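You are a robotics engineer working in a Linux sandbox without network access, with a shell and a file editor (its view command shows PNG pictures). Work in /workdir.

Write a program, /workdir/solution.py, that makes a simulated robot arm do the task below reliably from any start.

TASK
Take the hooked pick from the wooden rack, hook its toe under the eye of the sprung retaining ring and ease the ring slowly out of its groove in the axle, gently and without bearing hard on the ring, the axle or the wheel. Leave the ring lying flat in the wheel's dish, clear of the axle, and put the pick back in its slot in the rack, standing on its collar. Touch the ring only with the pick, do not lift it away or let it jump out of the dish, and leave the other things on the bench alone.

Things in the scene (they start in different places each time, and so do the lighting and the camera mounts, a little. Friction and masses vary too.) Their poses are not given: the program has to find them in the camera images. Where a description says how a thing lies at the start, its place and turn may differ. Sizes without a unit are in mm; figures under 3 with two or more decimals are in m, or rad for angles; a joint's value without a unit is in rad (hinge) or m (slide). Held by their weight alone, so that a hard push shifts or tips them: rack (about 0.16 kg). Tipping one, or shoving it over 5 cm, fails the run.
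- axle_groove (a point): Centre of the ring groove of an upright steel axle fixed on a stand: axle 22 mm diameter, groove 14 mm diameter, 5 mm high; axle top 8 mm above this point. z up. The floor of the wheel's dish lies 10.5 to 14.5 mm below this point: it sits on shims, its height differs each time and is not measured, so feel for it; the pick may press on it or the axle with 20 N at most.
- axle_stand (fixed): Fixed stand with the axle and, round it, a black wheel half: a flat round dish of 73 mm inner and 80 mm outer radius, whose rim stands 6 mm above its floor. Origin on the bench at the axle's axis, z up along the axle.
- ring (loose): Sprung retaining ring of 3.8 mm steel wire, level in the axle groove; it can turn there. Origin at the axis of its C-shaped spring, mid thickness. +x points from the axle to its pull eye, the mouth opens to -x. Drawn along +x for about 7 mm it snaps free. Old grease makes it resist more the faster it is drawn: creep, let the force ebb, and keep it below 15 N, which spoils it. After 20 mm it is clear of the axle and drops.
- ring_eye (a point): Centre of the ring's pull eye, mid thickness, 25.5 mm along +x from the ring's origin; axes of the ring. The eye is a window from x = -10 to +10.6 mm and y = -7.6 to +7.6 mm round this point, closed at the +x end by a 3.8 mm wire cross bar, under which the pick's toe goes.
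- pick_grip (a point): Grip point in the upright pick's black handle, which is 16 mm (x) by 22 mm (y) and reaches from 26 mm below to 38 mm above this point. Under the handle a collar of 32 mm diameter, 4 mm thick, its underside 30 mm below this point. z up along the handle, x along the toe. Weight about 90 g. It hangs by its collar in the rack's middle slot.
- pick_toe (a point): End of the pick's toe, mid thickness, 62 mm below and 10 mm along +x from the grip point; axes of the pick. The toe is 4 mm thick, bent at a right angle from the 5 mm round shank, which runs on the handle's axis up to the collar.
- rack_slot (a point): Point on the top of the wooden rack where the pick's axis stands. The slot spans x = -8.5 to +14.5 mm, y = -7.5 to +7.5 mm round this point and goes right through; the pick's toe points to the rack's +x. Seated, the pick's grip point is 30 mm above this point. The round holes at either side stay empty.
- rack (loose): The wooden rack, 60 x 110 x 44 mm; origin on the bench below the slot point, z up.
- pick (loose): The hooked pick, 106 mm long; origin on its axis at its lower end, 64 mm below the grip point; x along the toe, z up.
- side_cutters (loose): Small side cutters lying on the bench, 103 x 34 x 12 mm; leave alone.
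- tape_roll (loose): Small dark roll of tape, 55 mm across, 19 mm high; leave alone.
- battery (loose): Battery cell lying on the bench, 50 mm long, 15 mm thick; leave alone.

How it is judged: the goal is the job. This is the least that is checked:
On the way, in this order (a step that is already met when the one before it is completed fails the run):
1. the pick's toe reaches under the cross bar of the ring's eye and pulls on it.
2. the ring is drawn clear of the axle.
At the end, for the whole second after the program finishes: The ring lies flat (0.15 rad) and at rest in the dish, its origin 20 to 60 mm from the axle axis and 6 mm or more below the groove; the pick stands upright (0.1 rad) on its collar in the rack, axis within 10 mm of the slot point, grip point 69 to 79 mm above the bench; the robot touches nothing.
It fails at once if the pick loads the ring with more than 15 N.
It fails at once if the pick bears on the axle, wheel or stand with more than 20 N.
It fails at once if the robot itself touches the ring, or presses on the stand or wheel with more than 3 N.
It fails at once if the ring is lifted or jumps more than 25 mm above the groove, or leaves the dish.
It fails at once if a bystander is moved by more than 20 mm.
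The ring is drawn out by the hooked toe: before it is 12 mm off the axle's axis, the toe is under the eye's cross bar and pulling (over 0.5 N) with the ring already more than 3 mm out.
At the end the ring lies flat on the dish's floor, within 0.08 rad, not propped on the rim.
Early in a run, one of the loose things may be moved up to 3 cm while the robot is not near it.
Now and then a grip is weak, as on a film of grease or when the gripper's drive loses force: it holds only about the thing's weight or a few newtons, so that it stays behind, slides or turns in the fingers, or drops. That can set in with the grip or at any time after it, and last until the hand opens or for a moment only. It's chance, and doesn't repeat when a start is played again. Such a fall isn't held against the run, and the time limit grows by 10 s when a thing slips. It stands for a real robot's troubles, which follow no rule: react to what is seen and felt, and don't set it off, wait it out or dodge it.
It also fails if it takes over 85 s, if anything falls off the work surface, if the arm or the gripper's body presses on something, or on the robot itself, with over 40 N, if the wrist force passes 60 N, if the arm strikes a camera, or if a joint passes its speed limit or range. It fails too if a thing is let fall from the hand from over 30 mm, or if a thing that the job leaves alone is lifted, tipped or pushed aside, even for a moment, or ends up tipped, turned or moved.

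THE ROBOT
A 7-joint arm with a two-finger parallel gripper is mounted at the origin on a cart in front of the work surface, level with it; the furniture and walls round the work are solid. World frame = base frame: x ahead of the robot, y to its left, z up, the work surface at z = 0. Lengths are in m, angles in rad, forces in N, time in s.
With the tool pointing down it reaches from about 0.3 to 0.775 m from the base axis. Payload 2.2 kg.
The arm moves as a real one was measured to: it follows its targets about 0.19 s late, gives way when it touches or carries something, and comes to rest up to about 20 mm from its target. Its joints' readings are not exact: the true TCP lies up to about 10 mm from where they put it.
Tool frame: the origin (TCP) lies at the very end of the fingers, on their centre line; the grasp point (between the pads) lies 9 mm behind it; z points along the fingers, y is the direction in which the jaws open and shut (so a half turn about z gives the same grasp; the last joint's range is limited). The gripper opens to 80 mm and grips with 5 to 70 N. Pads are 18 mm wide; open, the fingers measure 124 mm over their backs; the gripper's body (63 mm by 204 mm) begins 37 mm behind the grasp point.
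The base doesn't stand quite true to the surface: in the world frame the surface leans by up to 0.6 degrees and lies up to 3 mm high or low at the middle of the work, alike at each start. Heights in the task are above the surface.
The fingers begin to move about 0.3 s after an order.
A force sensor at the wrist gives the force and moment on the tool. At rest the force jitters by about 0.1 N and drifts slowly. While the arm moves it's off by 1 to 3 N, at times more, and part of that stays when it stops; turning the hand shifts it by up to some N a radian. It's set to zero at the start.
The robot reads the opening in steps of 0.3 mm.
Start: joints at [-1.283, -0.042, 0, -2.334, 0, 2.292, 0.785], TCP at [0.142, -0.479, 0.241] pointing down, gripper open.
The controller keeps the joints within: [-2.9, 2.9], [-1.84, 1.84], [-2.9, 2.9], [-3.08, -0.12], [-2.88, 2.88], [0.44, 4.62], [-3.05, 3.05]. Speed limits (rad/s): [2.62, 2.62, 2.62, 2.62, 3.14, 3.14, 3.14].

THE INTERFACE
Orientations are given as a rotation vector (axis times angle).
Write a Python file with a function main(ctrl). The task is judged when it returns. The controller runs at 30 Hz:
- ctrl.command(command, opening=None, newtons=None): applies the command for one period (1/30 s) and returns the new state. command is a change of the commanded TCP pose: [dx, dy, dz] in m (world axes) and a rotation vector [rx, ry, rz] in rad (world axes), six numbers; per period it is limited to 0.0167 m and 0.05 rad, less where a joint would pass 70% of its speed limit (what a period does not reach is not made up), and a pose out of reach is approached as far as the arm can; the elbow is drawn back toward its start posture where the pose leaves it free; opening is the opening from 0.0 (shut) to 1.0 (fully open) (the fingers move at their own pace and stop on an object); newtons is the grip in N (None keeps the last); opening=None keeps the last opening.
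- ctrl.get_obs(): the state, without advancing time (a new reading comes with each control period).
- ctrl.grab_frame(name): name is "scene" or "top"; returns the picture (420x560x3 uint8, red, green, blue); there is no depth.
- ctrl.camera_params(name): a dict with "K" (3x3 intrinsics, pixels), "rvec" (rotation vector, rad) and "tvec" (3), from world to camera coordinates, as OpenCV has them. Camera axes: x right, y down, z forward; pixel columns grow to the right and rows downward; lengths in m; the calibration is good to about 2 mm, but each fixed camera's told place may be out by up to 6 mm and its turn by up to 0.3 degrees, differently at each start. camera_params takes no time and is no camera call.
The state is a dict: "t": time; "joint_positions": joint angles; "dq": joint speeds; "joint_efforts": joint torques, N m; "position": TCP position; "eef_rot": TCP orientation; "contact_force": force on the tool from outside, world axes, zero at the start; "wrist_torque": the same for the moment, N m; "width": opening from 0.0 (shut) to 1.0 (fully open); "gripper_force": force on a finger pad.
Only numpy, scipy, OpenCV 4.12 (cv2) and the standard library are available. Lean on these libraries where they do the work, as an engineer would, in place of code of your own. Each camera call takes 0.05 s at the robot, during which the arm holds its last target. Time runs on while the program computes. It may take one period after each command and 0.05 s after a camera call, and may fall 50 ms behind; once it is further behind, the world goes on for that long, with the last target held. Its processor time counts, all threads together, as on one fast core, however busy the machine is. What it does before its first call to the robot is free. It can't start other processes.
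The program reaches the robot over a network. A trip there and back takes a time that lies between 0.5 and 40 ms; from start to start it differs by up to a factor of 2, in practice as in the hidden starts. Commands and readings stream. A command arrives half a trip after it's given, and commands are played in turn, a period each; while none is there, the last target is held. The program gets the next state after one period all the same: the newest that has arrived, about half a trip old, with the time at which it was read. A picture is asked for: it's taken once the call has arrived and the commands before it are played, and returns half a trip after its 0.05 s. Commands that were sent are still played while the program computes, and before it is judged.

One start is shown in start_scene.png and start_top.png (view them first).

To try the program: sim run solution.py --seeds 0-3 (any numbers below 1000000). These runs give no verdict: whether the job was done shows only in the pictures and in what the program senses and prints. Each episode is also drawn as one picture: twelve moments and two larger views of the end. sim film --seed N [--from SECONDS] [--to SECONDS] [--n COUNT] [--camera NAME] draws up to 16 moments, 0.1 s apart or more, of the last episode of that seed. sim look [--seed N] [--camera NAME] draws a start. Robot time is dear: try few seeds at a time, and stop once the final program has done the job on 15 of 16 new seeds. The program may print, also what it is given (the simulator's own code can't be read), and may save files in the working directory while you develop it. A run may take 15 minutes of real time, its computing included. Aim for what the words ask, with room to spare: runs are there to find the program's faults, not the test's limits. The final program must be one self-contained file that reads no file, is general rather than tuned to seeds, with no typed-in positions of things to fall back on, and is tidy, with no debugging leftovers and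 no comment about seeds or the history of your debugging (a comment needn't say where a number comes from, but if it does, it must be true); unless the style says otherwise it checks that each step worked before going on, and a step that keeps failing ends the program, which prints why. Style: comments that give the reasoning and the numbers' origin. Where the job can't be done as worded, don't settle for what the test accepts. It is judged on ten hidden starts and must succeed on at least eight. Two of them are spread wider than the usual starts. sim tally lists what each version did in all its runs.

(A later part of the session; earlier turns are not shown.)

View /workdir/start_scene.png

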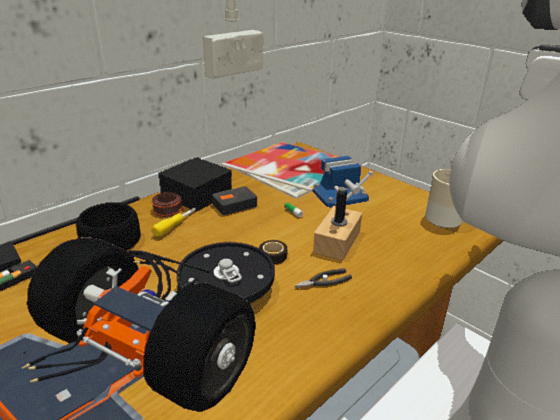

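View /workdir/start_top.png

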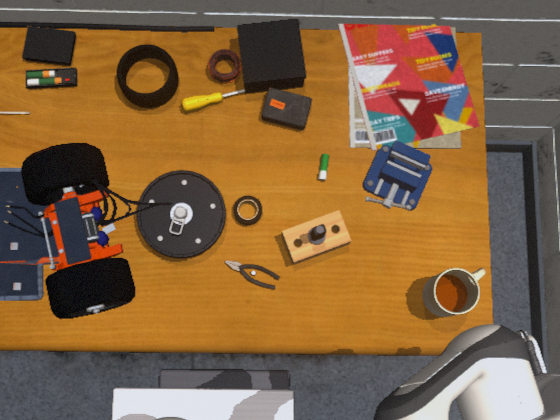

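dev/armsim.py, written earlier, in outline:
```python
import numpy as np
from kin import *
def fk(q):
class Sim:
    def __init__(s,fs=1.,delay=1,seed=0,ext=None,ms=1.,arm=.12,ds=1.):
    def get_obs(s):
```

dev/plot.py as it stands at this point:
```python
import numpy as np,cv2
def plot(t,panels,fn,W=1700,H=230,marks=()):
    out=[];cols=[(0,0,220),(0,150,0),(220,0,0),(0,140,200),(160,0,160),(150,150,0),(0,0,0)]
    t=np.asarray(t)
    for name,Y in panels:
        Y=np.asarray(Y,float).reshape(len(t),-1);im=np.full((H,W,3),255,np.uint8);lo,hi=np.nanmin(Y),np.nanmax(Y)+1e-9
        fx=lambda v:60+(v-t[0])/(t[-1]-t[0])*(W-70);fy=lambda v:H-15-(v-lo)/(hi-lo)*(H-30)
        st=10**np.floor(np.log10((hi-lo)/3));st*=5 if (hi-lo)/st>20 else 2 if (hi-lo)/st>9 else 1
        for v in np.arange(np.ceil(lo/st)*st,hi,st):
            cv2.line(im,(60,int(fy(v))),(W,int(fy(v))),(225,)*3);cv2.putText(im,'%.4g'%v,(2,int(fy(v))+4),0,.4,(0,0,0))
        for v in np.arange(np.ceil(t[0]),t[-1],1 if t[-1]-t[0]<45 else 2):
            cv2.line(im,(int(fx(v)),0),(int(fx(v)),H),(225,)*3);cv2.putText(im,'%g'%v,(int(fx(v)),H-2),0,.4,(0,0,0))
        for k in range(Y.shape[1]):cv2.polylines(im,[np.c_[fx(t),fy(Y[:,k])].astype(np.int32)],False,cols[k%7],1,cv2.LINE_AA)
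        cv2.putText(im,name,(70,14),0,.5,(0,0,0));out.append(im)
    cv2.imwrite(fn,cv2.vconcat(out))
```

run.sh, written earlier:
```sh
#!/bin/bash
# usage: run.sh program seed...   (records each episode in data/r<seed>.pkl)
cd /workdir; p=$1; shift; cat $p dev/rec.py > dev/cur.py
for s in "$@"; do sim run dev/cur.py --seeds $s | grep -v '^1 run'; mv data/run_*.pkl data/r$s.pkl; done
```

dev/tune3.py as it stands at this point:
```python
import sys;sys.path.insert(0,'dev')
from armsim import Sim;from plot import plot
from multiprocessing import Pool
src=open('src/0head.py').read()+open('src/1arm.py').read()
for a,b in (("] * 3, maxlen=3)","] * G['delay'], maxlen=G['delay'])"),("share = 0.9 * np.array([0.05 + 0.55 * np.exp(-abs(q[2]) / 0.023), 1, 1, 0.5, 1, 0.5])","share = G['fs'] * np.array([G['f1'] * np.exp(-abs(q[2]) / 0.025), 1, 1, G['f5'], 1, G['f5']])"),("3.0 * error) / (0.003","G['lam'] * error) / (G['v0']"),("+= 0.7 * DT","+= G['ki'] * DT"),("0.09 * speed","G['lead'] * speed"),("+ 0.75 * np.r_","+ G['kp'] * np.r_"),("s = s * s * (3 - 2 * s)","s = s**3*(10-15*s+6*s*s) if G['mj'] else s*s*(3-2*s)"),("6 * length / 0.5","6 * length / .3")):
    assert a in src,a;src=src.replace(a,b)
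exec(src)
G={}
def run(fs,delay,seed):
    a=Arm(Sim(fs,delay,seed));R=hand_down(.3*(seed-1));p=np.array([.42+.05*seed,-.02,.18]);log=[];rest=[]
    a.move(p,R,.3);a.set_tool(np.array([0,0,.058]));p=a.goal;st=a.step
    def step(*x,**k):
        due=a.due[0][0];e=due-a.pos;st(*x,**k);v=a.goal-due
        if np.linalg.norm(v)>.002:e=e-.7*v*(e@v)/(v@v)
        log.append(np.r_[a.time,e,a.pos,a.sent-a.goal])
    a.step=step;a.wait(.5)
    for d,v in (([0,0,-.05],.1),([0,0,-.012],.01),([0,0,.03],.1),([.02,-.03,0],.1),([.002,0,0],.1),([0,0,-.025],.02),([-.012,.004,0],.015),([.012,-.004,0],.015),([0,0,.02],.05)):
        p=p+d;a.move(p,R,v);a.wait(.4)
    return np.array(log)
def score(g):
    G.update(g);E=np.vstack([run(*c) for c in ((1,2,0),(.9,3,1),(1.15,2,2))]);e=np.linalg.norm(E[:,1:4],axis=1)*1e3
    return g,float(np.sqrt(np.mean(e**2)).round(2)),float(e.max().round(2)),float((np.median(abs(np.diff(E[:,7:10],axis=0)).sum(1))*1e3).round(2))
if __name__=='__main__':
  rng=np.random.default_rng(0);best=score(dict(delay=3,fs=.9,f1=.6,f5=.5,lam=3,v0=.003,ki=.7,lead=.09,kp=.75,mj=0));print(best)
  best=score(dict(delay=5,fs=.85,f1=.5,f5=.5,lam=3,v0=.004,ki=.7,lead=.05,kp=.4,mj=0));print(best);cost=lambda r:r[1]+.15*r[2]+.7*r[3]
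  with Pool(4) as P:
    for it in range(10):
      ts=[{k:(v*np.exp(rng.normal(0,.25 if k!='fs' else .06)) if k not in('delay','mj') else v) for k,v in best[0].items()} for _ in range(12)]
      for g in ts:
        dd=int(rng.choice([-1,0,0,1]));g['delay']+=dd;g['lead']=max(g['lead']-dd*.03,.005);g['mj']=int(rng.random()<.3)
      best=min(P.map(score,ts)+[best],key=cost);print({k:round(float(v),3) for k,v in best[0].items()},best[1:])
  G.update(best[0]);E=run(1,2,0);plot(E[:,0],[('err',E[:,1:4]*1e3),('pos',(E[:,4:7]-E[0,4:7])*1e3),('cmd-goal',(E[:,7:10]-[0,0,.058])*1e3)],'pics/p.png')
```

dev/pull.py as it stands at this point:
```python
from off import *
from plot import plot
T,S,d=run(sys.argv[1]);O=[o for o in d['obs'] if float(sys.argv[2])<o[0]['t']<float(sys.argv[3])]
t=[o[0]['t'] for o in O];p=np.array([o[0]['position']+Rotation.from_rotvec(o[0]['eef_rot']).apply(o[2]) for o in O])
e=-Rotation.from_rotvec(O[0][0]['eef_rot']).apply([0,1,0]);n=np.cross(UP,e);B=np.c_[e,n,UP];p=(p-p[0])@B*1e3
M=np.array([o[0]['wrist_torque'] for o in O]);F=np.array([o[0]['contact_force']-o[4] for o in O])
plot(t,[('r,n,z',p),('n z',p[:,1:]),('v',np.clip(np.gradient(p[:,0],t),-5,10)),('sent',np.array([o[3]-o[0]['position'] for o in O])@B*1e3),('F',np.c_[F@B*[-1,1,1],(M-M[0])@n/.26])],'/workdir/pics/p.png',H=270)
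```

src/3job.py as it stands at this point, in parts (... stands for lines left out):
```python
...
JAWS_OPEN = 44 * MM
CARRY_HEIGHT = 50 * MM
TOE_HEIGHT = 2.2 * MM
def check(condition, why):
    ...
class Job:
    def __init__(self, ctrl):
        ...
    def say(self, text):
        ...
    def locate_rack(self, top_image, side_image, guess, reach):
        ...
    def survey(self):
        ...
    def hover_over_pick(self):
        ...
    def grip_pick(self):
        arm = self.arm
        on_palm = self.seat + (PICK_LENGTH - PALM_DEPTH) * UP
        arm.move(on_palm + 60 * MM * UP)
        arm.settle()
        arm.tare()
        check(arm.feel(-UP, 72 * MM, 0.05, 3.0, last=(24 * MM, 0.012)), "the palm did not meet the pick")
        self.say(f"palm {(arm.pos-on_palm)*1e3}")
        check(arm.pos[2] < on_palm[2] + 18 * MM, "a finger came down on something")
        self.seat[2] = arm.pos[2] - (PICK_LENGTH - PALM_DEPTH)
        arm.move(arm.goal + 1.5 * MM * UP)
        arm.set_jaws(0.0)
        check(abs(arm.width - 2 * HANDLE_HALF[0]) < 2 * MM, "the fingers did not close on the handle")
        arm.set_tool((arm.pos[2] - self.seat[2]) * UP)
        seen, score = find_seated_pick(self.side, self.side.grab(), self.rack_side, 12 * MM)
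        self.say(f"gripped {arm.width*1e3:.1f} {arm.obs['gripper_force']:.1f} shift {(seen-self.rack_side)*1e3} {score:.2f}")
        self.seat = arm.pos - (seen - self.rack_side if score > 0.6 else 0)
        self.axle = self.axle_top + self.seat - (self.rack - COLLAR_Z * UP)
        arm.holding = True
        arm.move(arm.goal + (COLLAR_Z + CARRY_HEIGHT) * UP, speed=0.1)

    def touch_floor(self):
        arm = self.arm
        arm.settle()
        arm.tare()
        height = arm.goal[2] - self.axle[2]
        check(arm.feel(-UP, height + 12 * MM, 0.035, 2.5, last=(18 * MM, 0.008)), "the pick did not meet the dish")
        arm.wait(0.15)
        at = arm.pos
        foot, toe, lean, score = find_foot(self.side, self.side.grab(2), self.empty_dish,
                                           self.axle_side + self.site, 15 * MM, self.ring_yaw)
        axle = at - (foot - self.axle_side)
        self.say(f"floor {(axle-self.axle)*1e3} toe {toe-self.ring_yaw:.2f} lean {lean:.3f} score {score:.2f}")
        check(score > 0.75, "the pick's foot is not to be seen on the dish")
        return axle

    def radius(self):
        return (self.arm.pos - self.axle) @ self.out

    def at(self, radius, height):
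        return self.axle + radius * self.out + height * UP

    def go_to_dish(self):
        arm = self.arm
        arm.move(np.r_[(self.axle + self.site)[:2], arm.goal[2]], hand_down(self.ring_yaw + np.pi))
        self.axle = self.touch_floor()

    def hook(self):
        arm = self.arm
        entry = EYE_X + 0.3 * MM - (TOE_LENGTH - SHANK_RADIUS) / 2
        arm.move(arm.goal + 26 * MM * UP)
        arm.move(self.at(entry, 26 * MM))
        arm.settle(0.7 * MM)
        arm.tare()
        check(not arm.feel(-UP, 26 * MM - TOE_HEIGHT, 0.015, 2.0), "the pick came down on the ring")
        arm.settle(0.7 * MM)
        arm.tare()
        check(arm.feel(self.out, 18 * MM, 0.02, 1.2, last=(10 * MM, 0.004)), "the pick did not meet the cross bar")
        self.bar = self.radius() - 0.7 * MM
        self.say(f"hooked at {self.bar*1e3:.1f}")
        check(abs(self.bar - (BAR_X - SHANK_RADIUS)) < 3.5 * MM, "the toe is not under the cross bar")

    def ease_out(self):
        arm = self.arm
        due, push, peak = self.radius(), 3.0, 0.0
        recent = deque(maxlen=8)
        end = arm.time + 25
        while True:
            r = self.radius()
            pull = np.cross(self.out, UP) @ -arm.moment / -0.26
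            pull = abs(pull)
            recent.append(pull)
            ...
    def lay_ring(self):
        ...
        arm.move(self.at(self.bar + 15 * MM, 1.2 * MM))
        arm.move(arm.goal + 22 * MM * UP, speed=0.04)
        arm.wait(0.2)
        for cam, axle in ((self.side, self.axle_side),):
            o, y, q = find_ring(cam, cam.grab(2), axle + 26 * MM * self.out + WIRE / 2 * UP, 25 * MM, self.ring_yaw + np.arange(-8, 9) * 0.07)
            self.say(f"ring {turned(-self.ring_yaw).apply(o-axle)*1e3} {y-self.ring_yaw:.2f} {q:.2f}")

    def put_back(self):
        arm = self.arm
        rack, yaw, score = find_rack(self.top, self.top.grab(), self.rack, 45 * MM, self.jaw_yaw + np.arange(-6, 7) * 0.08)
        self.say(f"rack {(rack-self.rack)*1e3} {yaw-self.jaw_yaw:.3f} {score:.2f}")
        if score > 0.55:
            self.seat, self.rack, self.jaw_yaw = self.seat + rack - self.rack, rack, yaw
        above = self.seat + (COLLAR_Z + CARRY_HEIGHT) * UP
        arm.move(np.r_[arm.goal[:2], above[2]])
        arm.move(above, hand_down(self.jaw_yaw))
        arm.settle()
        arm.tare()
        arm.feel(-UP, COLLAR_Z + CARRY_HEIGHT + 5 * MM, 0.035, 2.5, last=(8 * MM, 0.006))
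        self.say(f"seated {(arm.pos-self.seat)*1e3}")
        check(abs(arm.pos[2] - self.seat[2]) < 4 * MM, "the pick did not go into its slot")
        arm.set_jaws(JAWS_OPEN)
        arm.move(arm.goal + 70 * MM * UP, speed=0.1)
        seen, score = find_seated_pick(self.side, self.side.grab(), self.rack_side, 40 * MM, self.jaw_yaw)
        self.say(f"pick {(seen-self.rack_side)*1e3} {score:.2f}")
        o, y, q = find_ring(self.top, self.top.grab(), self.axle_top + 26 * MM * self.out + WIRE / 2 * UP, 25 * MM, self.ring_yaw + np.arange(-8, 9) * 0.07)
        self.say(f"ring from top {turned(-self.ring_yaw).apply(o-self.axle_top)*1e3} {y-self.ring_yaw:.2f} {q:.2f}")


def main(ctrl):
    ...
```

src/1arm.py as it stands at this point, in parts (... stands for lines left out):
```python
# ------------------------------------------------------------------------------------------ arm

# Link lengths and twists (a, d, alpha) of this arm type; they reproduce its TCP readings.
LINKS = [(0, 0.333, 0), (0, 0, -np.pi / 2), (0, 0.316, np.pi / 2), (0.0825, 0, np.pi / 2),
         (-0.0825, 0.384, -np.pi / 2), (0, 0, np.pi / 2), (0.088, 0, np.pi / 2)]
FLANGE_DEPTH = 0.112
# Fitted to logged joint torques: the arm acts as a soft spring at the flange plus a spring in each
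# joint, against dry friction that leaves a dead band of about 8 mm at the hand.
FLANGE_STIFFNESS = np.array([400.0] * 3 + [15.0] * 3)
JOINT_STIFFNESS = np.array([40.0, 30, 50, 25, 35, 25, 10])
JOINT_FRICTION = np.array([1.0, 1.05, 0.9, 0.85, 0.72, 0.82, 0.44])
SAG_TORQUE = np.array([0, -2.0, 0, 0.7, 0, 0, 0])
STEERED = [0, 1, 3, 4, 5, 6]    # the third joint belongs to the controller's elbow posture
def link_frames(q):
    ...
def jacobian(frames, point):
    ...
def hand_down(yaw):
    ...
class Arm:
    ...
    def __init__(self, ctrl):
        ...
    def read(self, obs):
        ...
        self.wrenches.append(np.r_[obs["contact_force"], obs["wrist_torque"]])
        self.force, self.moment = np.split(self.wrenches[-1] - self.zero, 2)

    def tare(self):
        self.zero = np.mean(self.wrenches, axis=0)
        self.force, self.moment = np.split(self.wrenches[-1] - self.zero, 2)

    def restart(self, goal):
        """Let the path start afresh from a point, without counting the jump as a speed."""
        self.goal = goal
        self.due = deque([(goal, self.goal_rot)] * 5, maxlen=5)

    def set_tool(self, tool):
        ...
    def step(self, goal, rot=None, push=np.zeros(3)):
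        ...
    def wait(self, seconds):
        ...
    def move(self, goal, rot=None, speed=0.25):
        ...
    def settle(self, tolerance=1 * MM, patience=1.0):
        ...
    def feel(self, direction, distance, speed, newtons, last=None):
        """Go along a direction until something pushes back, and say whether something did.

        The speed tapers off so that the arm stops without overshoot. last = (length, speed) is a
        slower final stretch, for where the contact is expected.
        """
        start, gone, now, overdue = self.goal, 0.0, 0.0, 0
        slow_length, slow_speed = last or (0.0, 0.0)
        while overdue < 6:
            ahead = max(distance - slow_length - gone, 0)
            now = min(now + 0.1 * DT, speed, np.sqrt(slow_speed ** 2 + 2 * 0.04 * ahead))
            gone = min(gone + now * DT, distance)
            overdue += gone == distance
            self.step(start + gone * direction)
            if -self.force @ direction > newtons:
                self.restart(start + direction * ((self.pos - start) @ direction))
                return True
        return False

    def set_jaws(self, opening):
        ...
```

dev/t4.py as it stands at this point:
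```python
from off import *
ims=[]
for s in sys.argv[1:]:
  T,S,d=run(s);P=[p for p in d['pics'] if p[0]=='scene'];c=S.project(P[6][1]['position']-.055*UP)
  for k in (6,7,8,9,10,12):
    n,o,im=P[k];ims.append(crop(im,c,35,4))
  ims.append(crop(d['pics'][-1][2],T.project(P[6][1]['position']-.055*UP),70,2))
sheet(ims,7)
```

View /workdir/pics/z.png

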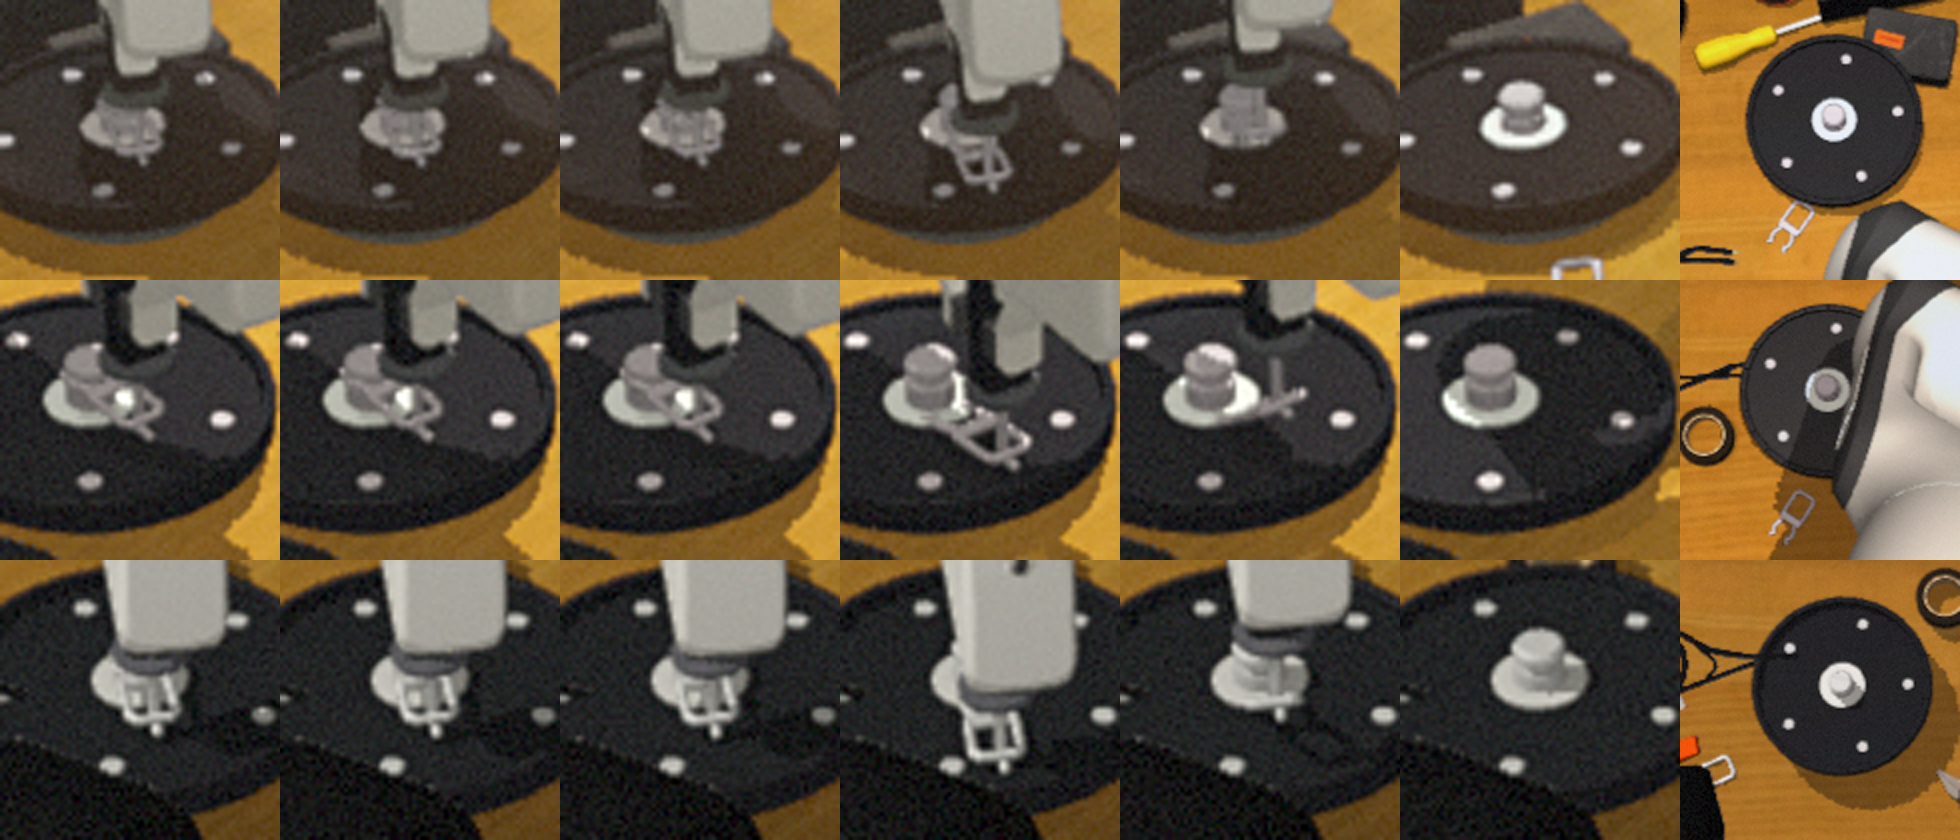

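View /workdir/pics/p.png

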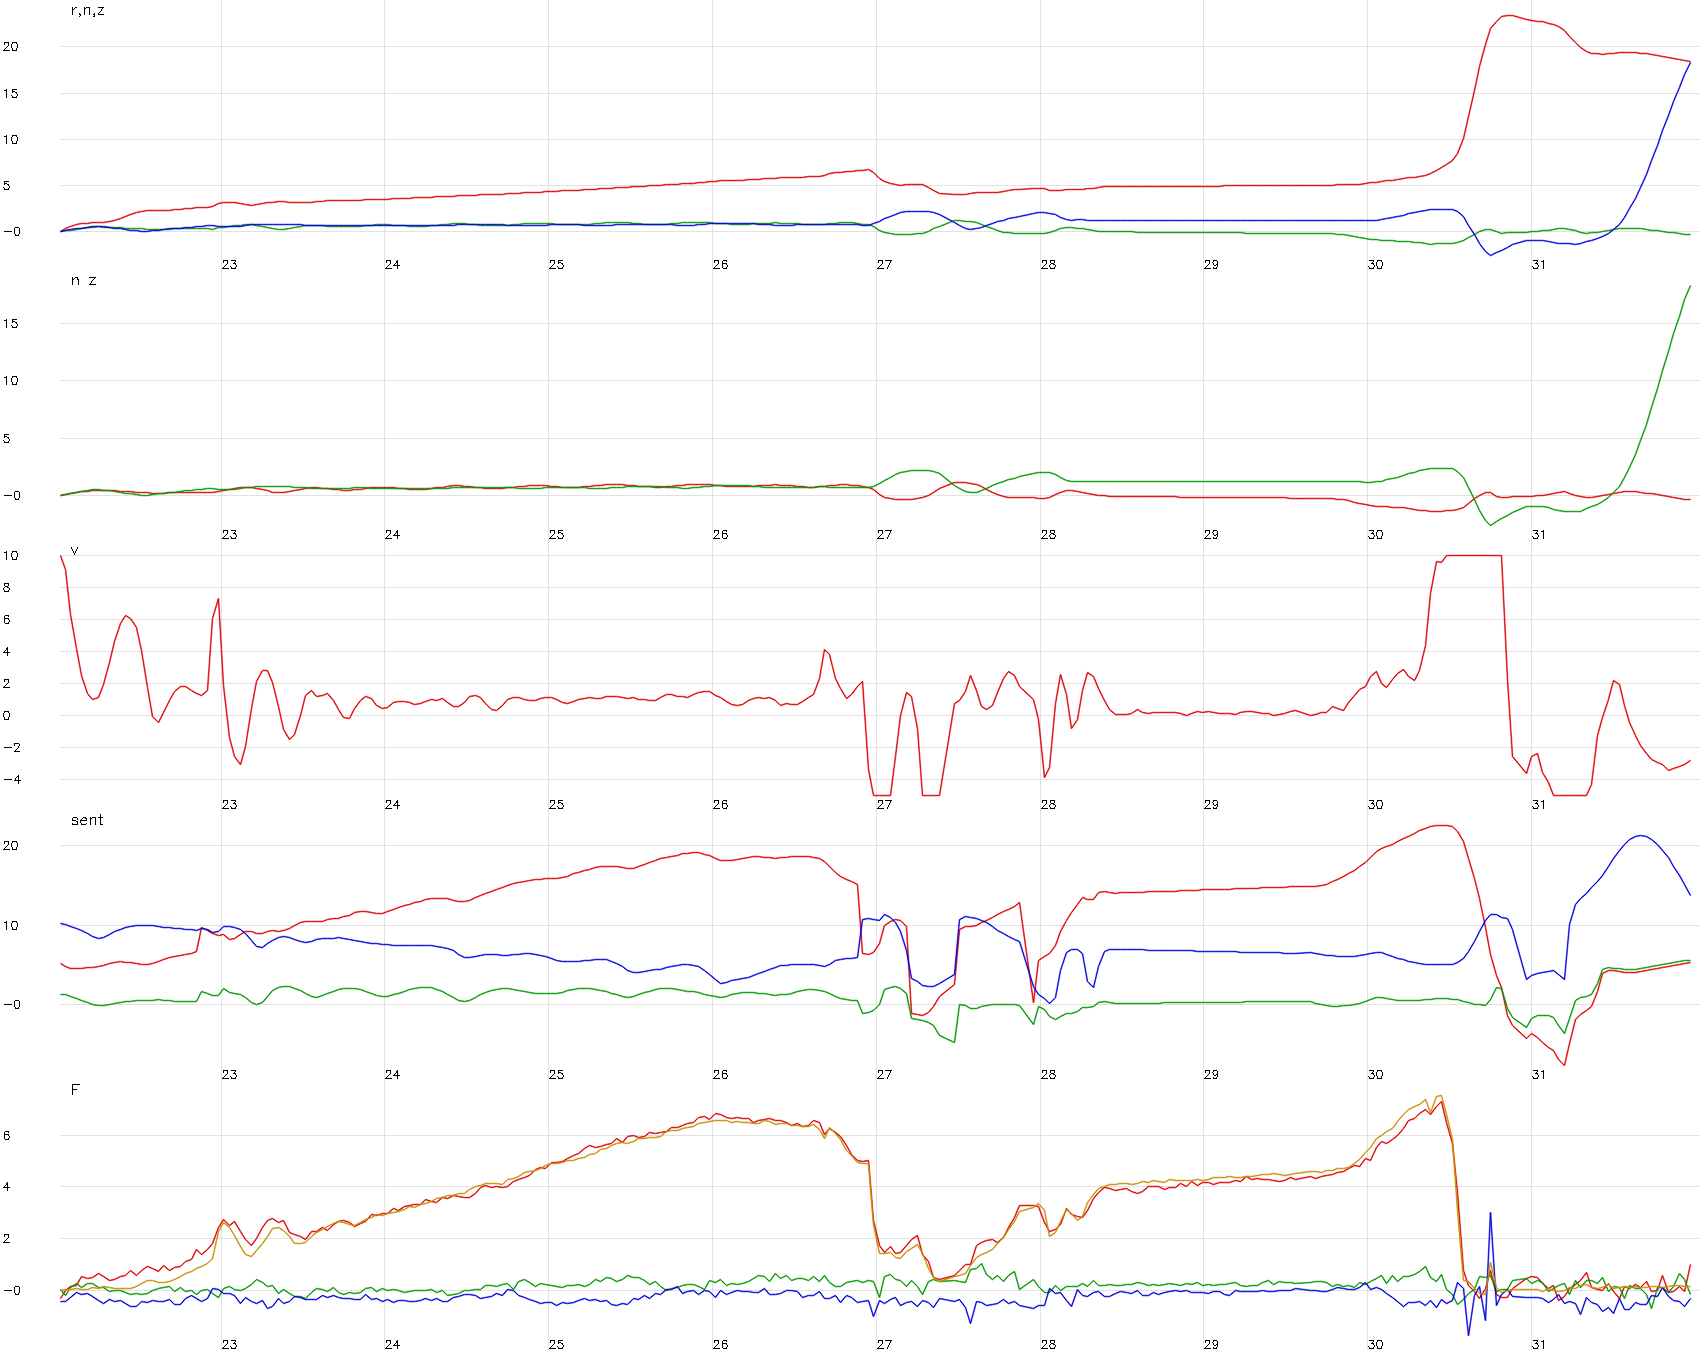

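```bash
cd /workdir; cat > dev/tunepull.py <<'E'
import sys;sys.path.insert(0,'dev')
from armsim import Sim;from plot import plot
from multiprocessing import Pool
exec(open('src/0head.py').read()+open('src/1arm.py').read())
class Ring:
    def __init__(s,Fp,c):s.on=False;s.x=0;s.Fp=Fp;s.c=c
    def __call__(s,p,v,h):
        if not s.on or s.x>.007:return np.zeros(3)
        r=(p-s.p0)@s.e;k=15000;f=s.Fp*np.sin(np.pi*s.x/.007)
        dx=(max(k*(r-s.x),0)-f)/(s.c/h+k+2000);s.x+=dx
        return -s.e*max(k*(r-s.x),0)
def run(g,delay,seed,Fp,c):
    ring=Ring(Fp,c);a=Arm(Sim(1,delay,seed,ring));yaw=.5*(seed-1);R=hand_down(yaw);e=-heading(yaw);p=np.array([.45+.05*seed,-.02,.1])
    a.move(p,R,.3);a.set_tool(np.array([0,0,.06]));a.wait(3);base=a.goal;ring.p0=base+.004*e+.002*UP;ring.e=e;ring.on=True;a.tare()
    a.feel(e,.01,.004,1.);log=[];bar=.004;rad=lambda:(a.pos-base)@e
    due,extra=rad(),g['x0'];t0=a.time;lp=0
    while a.time<t0+20:
        r=rad();pull=max(-a.ctrl.F@e+np.random.normal(0,.04),0);log.append([a.time,(r-bar)*1e3,pull,(a.pos-base)[2]*1e3,extra])
        if r-bar>g['end']*MM or (r-bar>5*MM and pull<g['fe']):break
        due=np.clip(due+(1 if r-bar<3*MM else g['v'])*MM*DT,r-2*MM,r+.5*MM)
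        extra+=DT*g['ki']*(due-r)
        a.restart(base+r*e);a.step(a.goal,push=(g['ff']*pull+extra+g['kp']*(due-r))*e)
    a.restart(base+(r+g['ah']*MM)*e)
    for i in range(25):
        a.step(a.goal);log.append([a.time,(rad()-bar)*1e3,0,(a.pos-base)[2]*1e3,0])
    return np.array(log)
def score(g):
    Ls=[run(g,*c) for c in((2,0,6.5,150),(2,1,8,150),(3,2,6.5,100))]
    return [(round(L[:,1].max(),1),round(np.diff(L[:,1]).max()*30),round(L[:,3].min(),1),round(L[-1,0]-L[0,0],1),round(L[:,2].max(),1),round(np.diff(L[:,1]).min()*30)) for L in Ls]
if __name__=='__main__':
    b=dict(x0=2.,end=7.5,fe=1.5,v=.6,ki=3000,kp=2000,ff=.8,ah=1)
    T=[b]+[dict(b,**{k:v}) for k,vs in dict(ff=(0,.5,1),kp=(0,1000,4000),ki=(1500,6000),v=(.3,1),ah=(-1,3),end=(6.5,9)).items() for v in vs]
    for g,r in zip(T,Pool(4).map(score,T)):print({k:v for k,v in g.items() if v!=b[k]},str(r).replace('np.float64',''))
    L=run(b,2,1,6.5,150);plot(L[:,0],[('x',L[:,1]),('F extra',L[:,[2,4]]),('z',L[:,3])],'pics/p.png')
E
OMP_NUM_THREADS=1 python3 dev/tunepull.py
```

View /workdir/pics/p.png

```text
{} [((9.7), 31, (-1.3), (7.1), (6.8), -10), ((14.2), 69, (-4.1), (8.3), (8.2), -39), ((12.7), 47, (-3.3), (16.5), (7.1), -25)]
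{'ff': 0} [((10.8), 36, (-1.1), (7.1), (6.8), -19), ((12.3), 45, (-2.3), (7.3), (8.2), -26), ((11.1), 31, (-1.2), (7.3), (6.8), -15)]
{'ff': 0.5} [((11.8), 43, (-2.1), (8.1), (6.8), -24), ((10.9), 41, (-1.5), (7.3), (8.2), -20), ((10.7), 32, (-1.3), (7.4), (6.8), -15)]
{'ff': 1} [((10.1), 33, (-1.6), (14.3), (7.4), -15), ((12.7), 57, (-3.1), (7.1), (8.3), -28), ((8.5), 14, (-0.6), (6.7), (6.6), -21)]
{'kp': 0} [((16.0), 82, (-3.6), (6.8), (7.7), -49), ((16.1), 87, (-4.0), (6.9), (8.6), -49), ((15.2), 65, (-3.2), (6.9), (7.0), -40)]
{'kp': 1000} [((12.0), 49, (-1.5), (10.7), (6.9), -29), ((14.1), 67, (-3.5), (8.3), (8.3), -38), ((13.5), 50, (-2.4), (7.8), (6.7), -26)]
{'kp': 4000} [((6.6), 10, (-1.6), (15.3), (7.9), -28), ((6.7), 11, (-1.1), (19.8), (9.7), -39), ((4.2), 9, (-1.3), (20.8), (7.2), -14)]
{'ki': 1500} [((8.6), 17, (-0.7), (7.9), (6.8), -5), ((12.9), 59, (-3.5), (9.3), (8.3), -31), ((10.8), 36, (-1.3), (6.9), (6.7), -13)]
{'ki': 6000} [((9.2), 27, (-1.4), (12.6), (7.3), -21), ((11.9), 51, (-2.5), (7.1), (8.2), -21), ((8.6), 18, (-1.2), (14.3), (7.2), -38)]
{'v': 0.3} [((11.0), 37, (-1.8), (13.7), (7.2), -19), ((9.4), 29, (-1.0), (9.4), (8.2), -7), ((8.6), 19, (-1.0), (11.0), (6.7), -17)]
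{'v': 1} [((11.9), 47, (-2.3), (7.1), (7.1), -26), ((11.5), 47, (-2.1), (5.9), (8.3), -18), ((11.9), 43, (-2.6), (5.8), (6.8), -21)]
{'ah': -1} [((10.6), 39, (-1.6), (8.7), (7.2), -34), ((14.2), 69, (-4.2), (8.3), (8.2), -47), ((8.9), 23, (-0.8), (6.5), (6.7), -21)]
{'ah': 3} [((6.7), 5, (-0.5), (8.3), (7.0), -12), ((14.3), 68, (-3.9), (8.2), (8.3), -27), ((12.1), 27, (-1.1), (8.4), (7.0), -17)]
{'end': 6.5} [((8.8), 27, (-1.3), (7.1), (6.8), -13), ((11.5), 50, (-2.7), (7.5), (8.2), -25), ((9.2), 23, (-0.6), (6.7), (6.7), -10)]
{'end': 9} [((9.1), 25, (-1.0), (6.9), (6.8), -7), ((13.4), 59, (-3.5), (7.7), (8.3), -32), ((9.9), 32, (-1.6), (6.5), (6.7), -18)]
```

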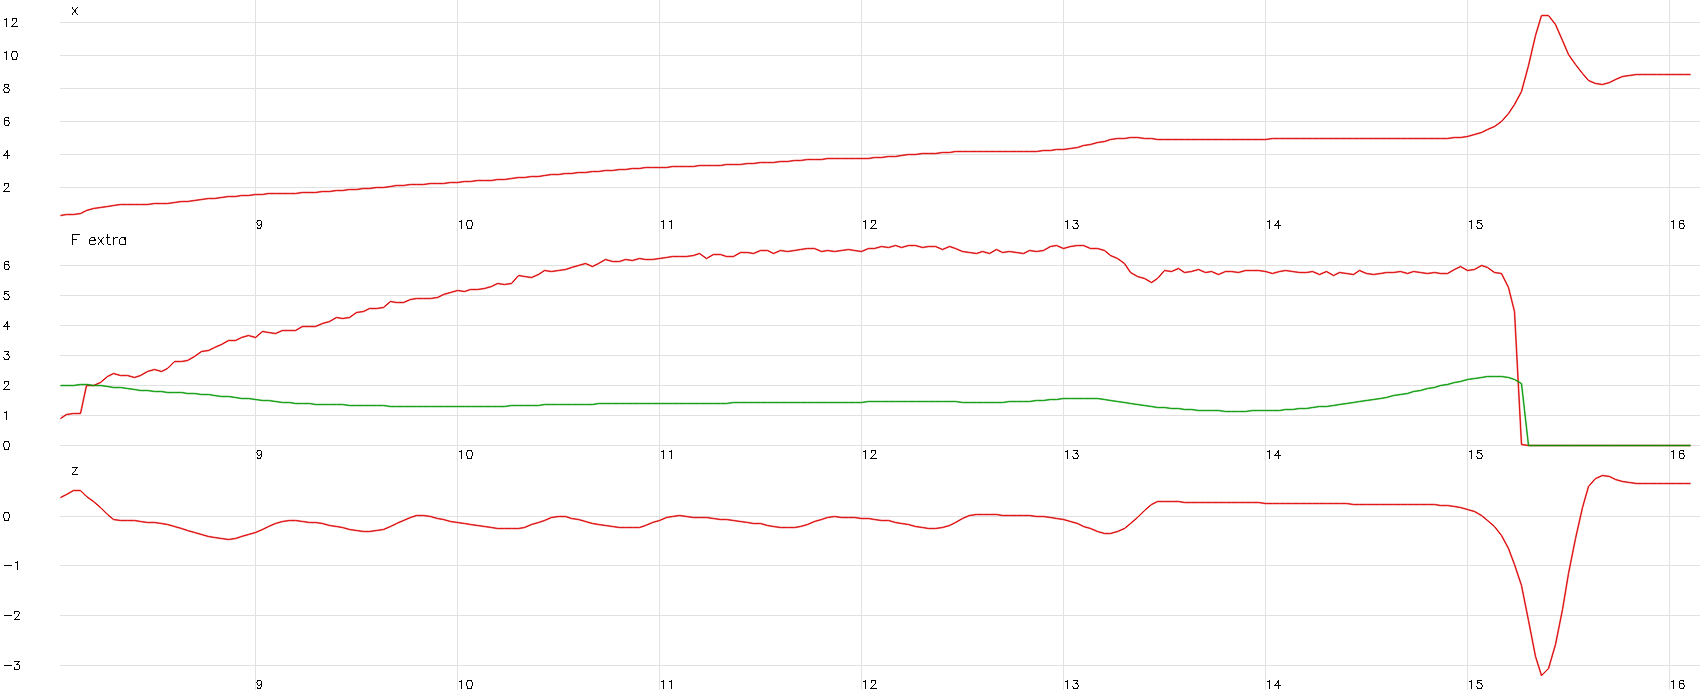

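```bash
cd /workdir; python3 - <<'E'
s=open('src/3job.py').read()
a=s.index("        arm.tare()\n        check(arm.feel(self.out, 18");b=s.index("    def put_back")
s=s[:a]+'''        arm.tare()
        check(arm.feel(self.out, 18 * MM, 0.02, 1.0, last=(10 * MM, 0.004)), "the pick did not meet the cross bar")
        self.bar = self.radius() - 0.5 * MM
        self.say(f"hooked at {self.bar*1e3:.1f}")
        check(abs(self.bar - (BAR_X - SHANK_RADIUS)) < 4 * MM, "the toe is not under the cross bar")

    def ease_out(self):
        arm = self.arm
        due, effort, peak = self.radius(), 2.5, 0.0
        end = arm.time + 25
        while True:
            r, pull = self.radius(), arm.resistance(self.out)
            peak = max(peak, pull)
            if r - self.bar > 9 * MM or (r - self.bar > 5 * MM and pull < 1.2):
                break
            check(arm.time < end, "the ring does not come out")
            speed = 1.0 * MM if r - self.bar < 3 * MM else 0.7 * MM
            due = np.clip(due + speed * DT, r - 2 * MM, r + 0.5 * MM)
            effort += DT * min(2500 * (due - r), 2 * (11 - pull))
            arm.restart(self.at(r, 3.0 * MM))
            arm.step(arm.goal, push=(0.4 * pull + effort + 2000 * (due - r)) * self.out)
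        self.say(f"snapped at {(r-self.bar)*1e3:.1f} peak {peak:.1f}")
        arm.restart(self.at(r + 2 * MM, 3.0 * MM))
        arm.wait(0.4)

    def ring(self):
        cam, axle = self.side, self.axle_side
        o, y, q = find_ring(cam, cam.grab(2), axle + 26 * MM * self.out + WIRE / 2 * UP, 15 * MM, self.ring_yaw + np.arange(-6, 7) * 0.07)
        self.say(f"ring {turned(-self.ring_yaw).apply(o-axle)*1e3} {y-self.ring_yaw:.2f} {q:.2f}")
        return q

    def lay_ring(self):
        arm = self.arm
        arm.move(self.at((arm.goal - self.axle) @ self.out, TOE_HEIGHT))
        self.ring()
        print(arm.feel(self.out, self.bar + 22.5 * MM - self.radius(), 0.012, 2.5))
        self.ring()
        arm.move(self.at(self.bar + 8.5 * MM, 1.2 * MM), speed=0.025)
        arm.settle()
        self.ring()
        arm.move(self.at(self.bar + 19 * MM, 1.2 * MM), speed=0.015)
        arm.wait(0.2)
        self.ring()
        arm.move(self.at(self.bar + 15 * MM, 1.2 * MM))
        arm.move(arm.goal + 10 * MM * UP, speed=0.04)
        arm.wait(0.2)
        check(self.ring() > 0.5, "ring")

'''+s[b:]
open('src/3job.py','w').write(s)
s=open('src/1arm.py').read()
s=s.replace("-self.force @ direction > newtons","self.resistance(direction) > newtons")
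s=s.replace('''    def restart(''','''    def resistance(self, direction):
        """The force against a motion of the tool point. Sideways it is taken from the moment, which
        is about five times less noisy than the force."""
        if abs(direction[2]) > 0.1:
            return -self.force @ direction
        return self.moment @ np.cross(UP, direction) / (SENSOR_DEPTH + self.tool[2])

    def restart(''').replace("FLANGE_DEPTH = 0.112","FLANGE_DEPTH = 0.112\nSENSOR_DEPTH = 0.2")
open('src/1arm.py','w').write(s)
E
cat src/*.py > dev/all.py; dev/run.sh dev/all.py 4 5 11; sed -i 's/(6,7,8,9,10,12)/(6,8,10,12,14,-1)/; s/P\[k\]/P[min(k,len(P)-1)]/; s/c,35,4/c,28,5/' dev/t4.py;python3 dev/t4.py 4 5 11;python3 dev/pull.py 5 22 37
```

View /workdir/pics/z.png

View /workdir/pics/p.png

```text
seed 4: ran (44.58 s, 0.53 s of it while the program computed)
  peaks (forces smoothed over 0.04 s; joint_speed as a share of its limit): {'wrist_N': 6.23, 'joint_speed': 0.28}
  printed:
      4.4 s  wrist [-5.9  4.2  0. ] moved [ 0.4 -0.4  0. ] 0.86
      8.0 s  palm [ 0.1 -0.2  2.5]
      9.0 s  gripped 15.4 70.0 shift [-1.3 -0.   0. ] 0.87
     16.6 s  floor [1.7 0.7 2.5] toe -0.08 lean 0.028 score 0.97
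     22.8 s  hooked at 32.5
     27.1 s  snapped at 6.0 peak 6.5
     27.7 s  ring [34.  -9.8  1.9] -0.21 0.46
    False
     29.4 s  ring [14.1  0.5  1.9] 0.19 0.76
     30.7 s  ring [22.7 -1.   1.9] 0.17 0.81
     32.0 s  ring [26.1  0.3  1.9] 0.14 0.77
     33.1 s  ring [23.6 -0.1  1.9] 0.15 0.85
     33.1 s  rack [0. 0. 0.] -0.000 0.92
     41.0 s  seated [-0.1  0.4  0.1]
     43.1 s  pick [-0.3 -0.3  0. ] 0.87
     43.1 s  ring from top [25.1 -0.3  1.9] 0.15 0.90
seed 4 drawn, picture: /workdir/pics/film_28_4.png
seed 5: ran (44.67 s, 0.47 s of it while the program computed)
  peaks (forces smoothed over 0.04 s; joint_speed as a share of its limit): {'wrist_N': 6.26, 'joint_speed': 0.3}
  printed:
      5.1 s  wrist [-1.9  2.4  0. ] moved [ 0.3 -0.3  0. ] 0.93
      8.9 s  palm [ 0.3 -0.4  2.5]
      9.9 s  gripped 15.4 70.0 shift [ 0.5 -0.5  0. ] 0.91
     16.9 s  floor [3.5 2.5 0.6] toe -0.07 lean 0.025 score 0.86
     23.1 s  hooked at 32.6
     27.4 s  snapped at 5.9 peak 6.5
     27.9 s  ring [ 30.9 -20.2   1.9] -0.23 0.46
    False
     29.6 s  ring [27.  -0.6  1.9] 0.16 0.89
     30.8 s  ring [23.5  1.1  1.9] 0.06 0.89
     32.2 s  ring [25.7  0.2  1.9] 0.11 0.87
     33.2 s  ring [25.   1.   1.9] 0.08 0.89
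     33.2 s  rack [-0. -0.  0.] -0.000 0.93
     41.1 s  seated [-0.1  0.4  0.1]
     43.2 s  pick [0.2 0.4 0. ] 0.94
     43.2 s  ring from top [25.6 -0.7  1.9] 0.10 0.89
seed 5 drawn, picture: /workdir/pics/film_29_5.png
seed 11: ran (46.15 s, 0.43 s of it while the program computed)
  peaks (forces smoothed over 0.04 s; joint_speed as a share of its limit): {'wrist_N': 6.35, 'joint_speed': 0.32}
  printed:
      4.4 s  wrist [-5.7  2.4  0. ] moved [-0.2 -0.2  0. ] 0.91
      7.9 s  palm [-0.2 -0.4  4.2]
      8.9 s  gripped 15.4 69.9 shift [-0.1  0.1  0. ] 0.90
     16.9 s  floor [ 5.7  3.2 -0.5] toe 0.00 lean -0.014 score 0.97
     23.0 s  hooked at 31.7
     27.3 s  snapped at 5.8 peak 6.6
     27.9 s  ring [31.1 14.2  1.9] 0.46 0.44
    False
     29.6 s  ring [13.   0.4  1.9] 0.17 0.80
     31.5 s  ring [22.  -0.7  1.9] 0.14 0.88
     32.9 s  ring [25.1 -1.2  1.9] 0.18 0.84
     33.9 s  ring [23.7 -1.1  1.9] 0.17 0.89
     33.9 s  rack [-0. -0.  0.] -0.000 0.92
     42.7 s  seated [-0.1  0.3  0.2]
     44.7 s  pick [-0.5  0.1  0. ] 0.91
     44.7 s  ring from top [25.1 -0.5  1.9] 0.15 0.91
seed 11 drawn, picture: /workdir/pics/film_30_11.png
```

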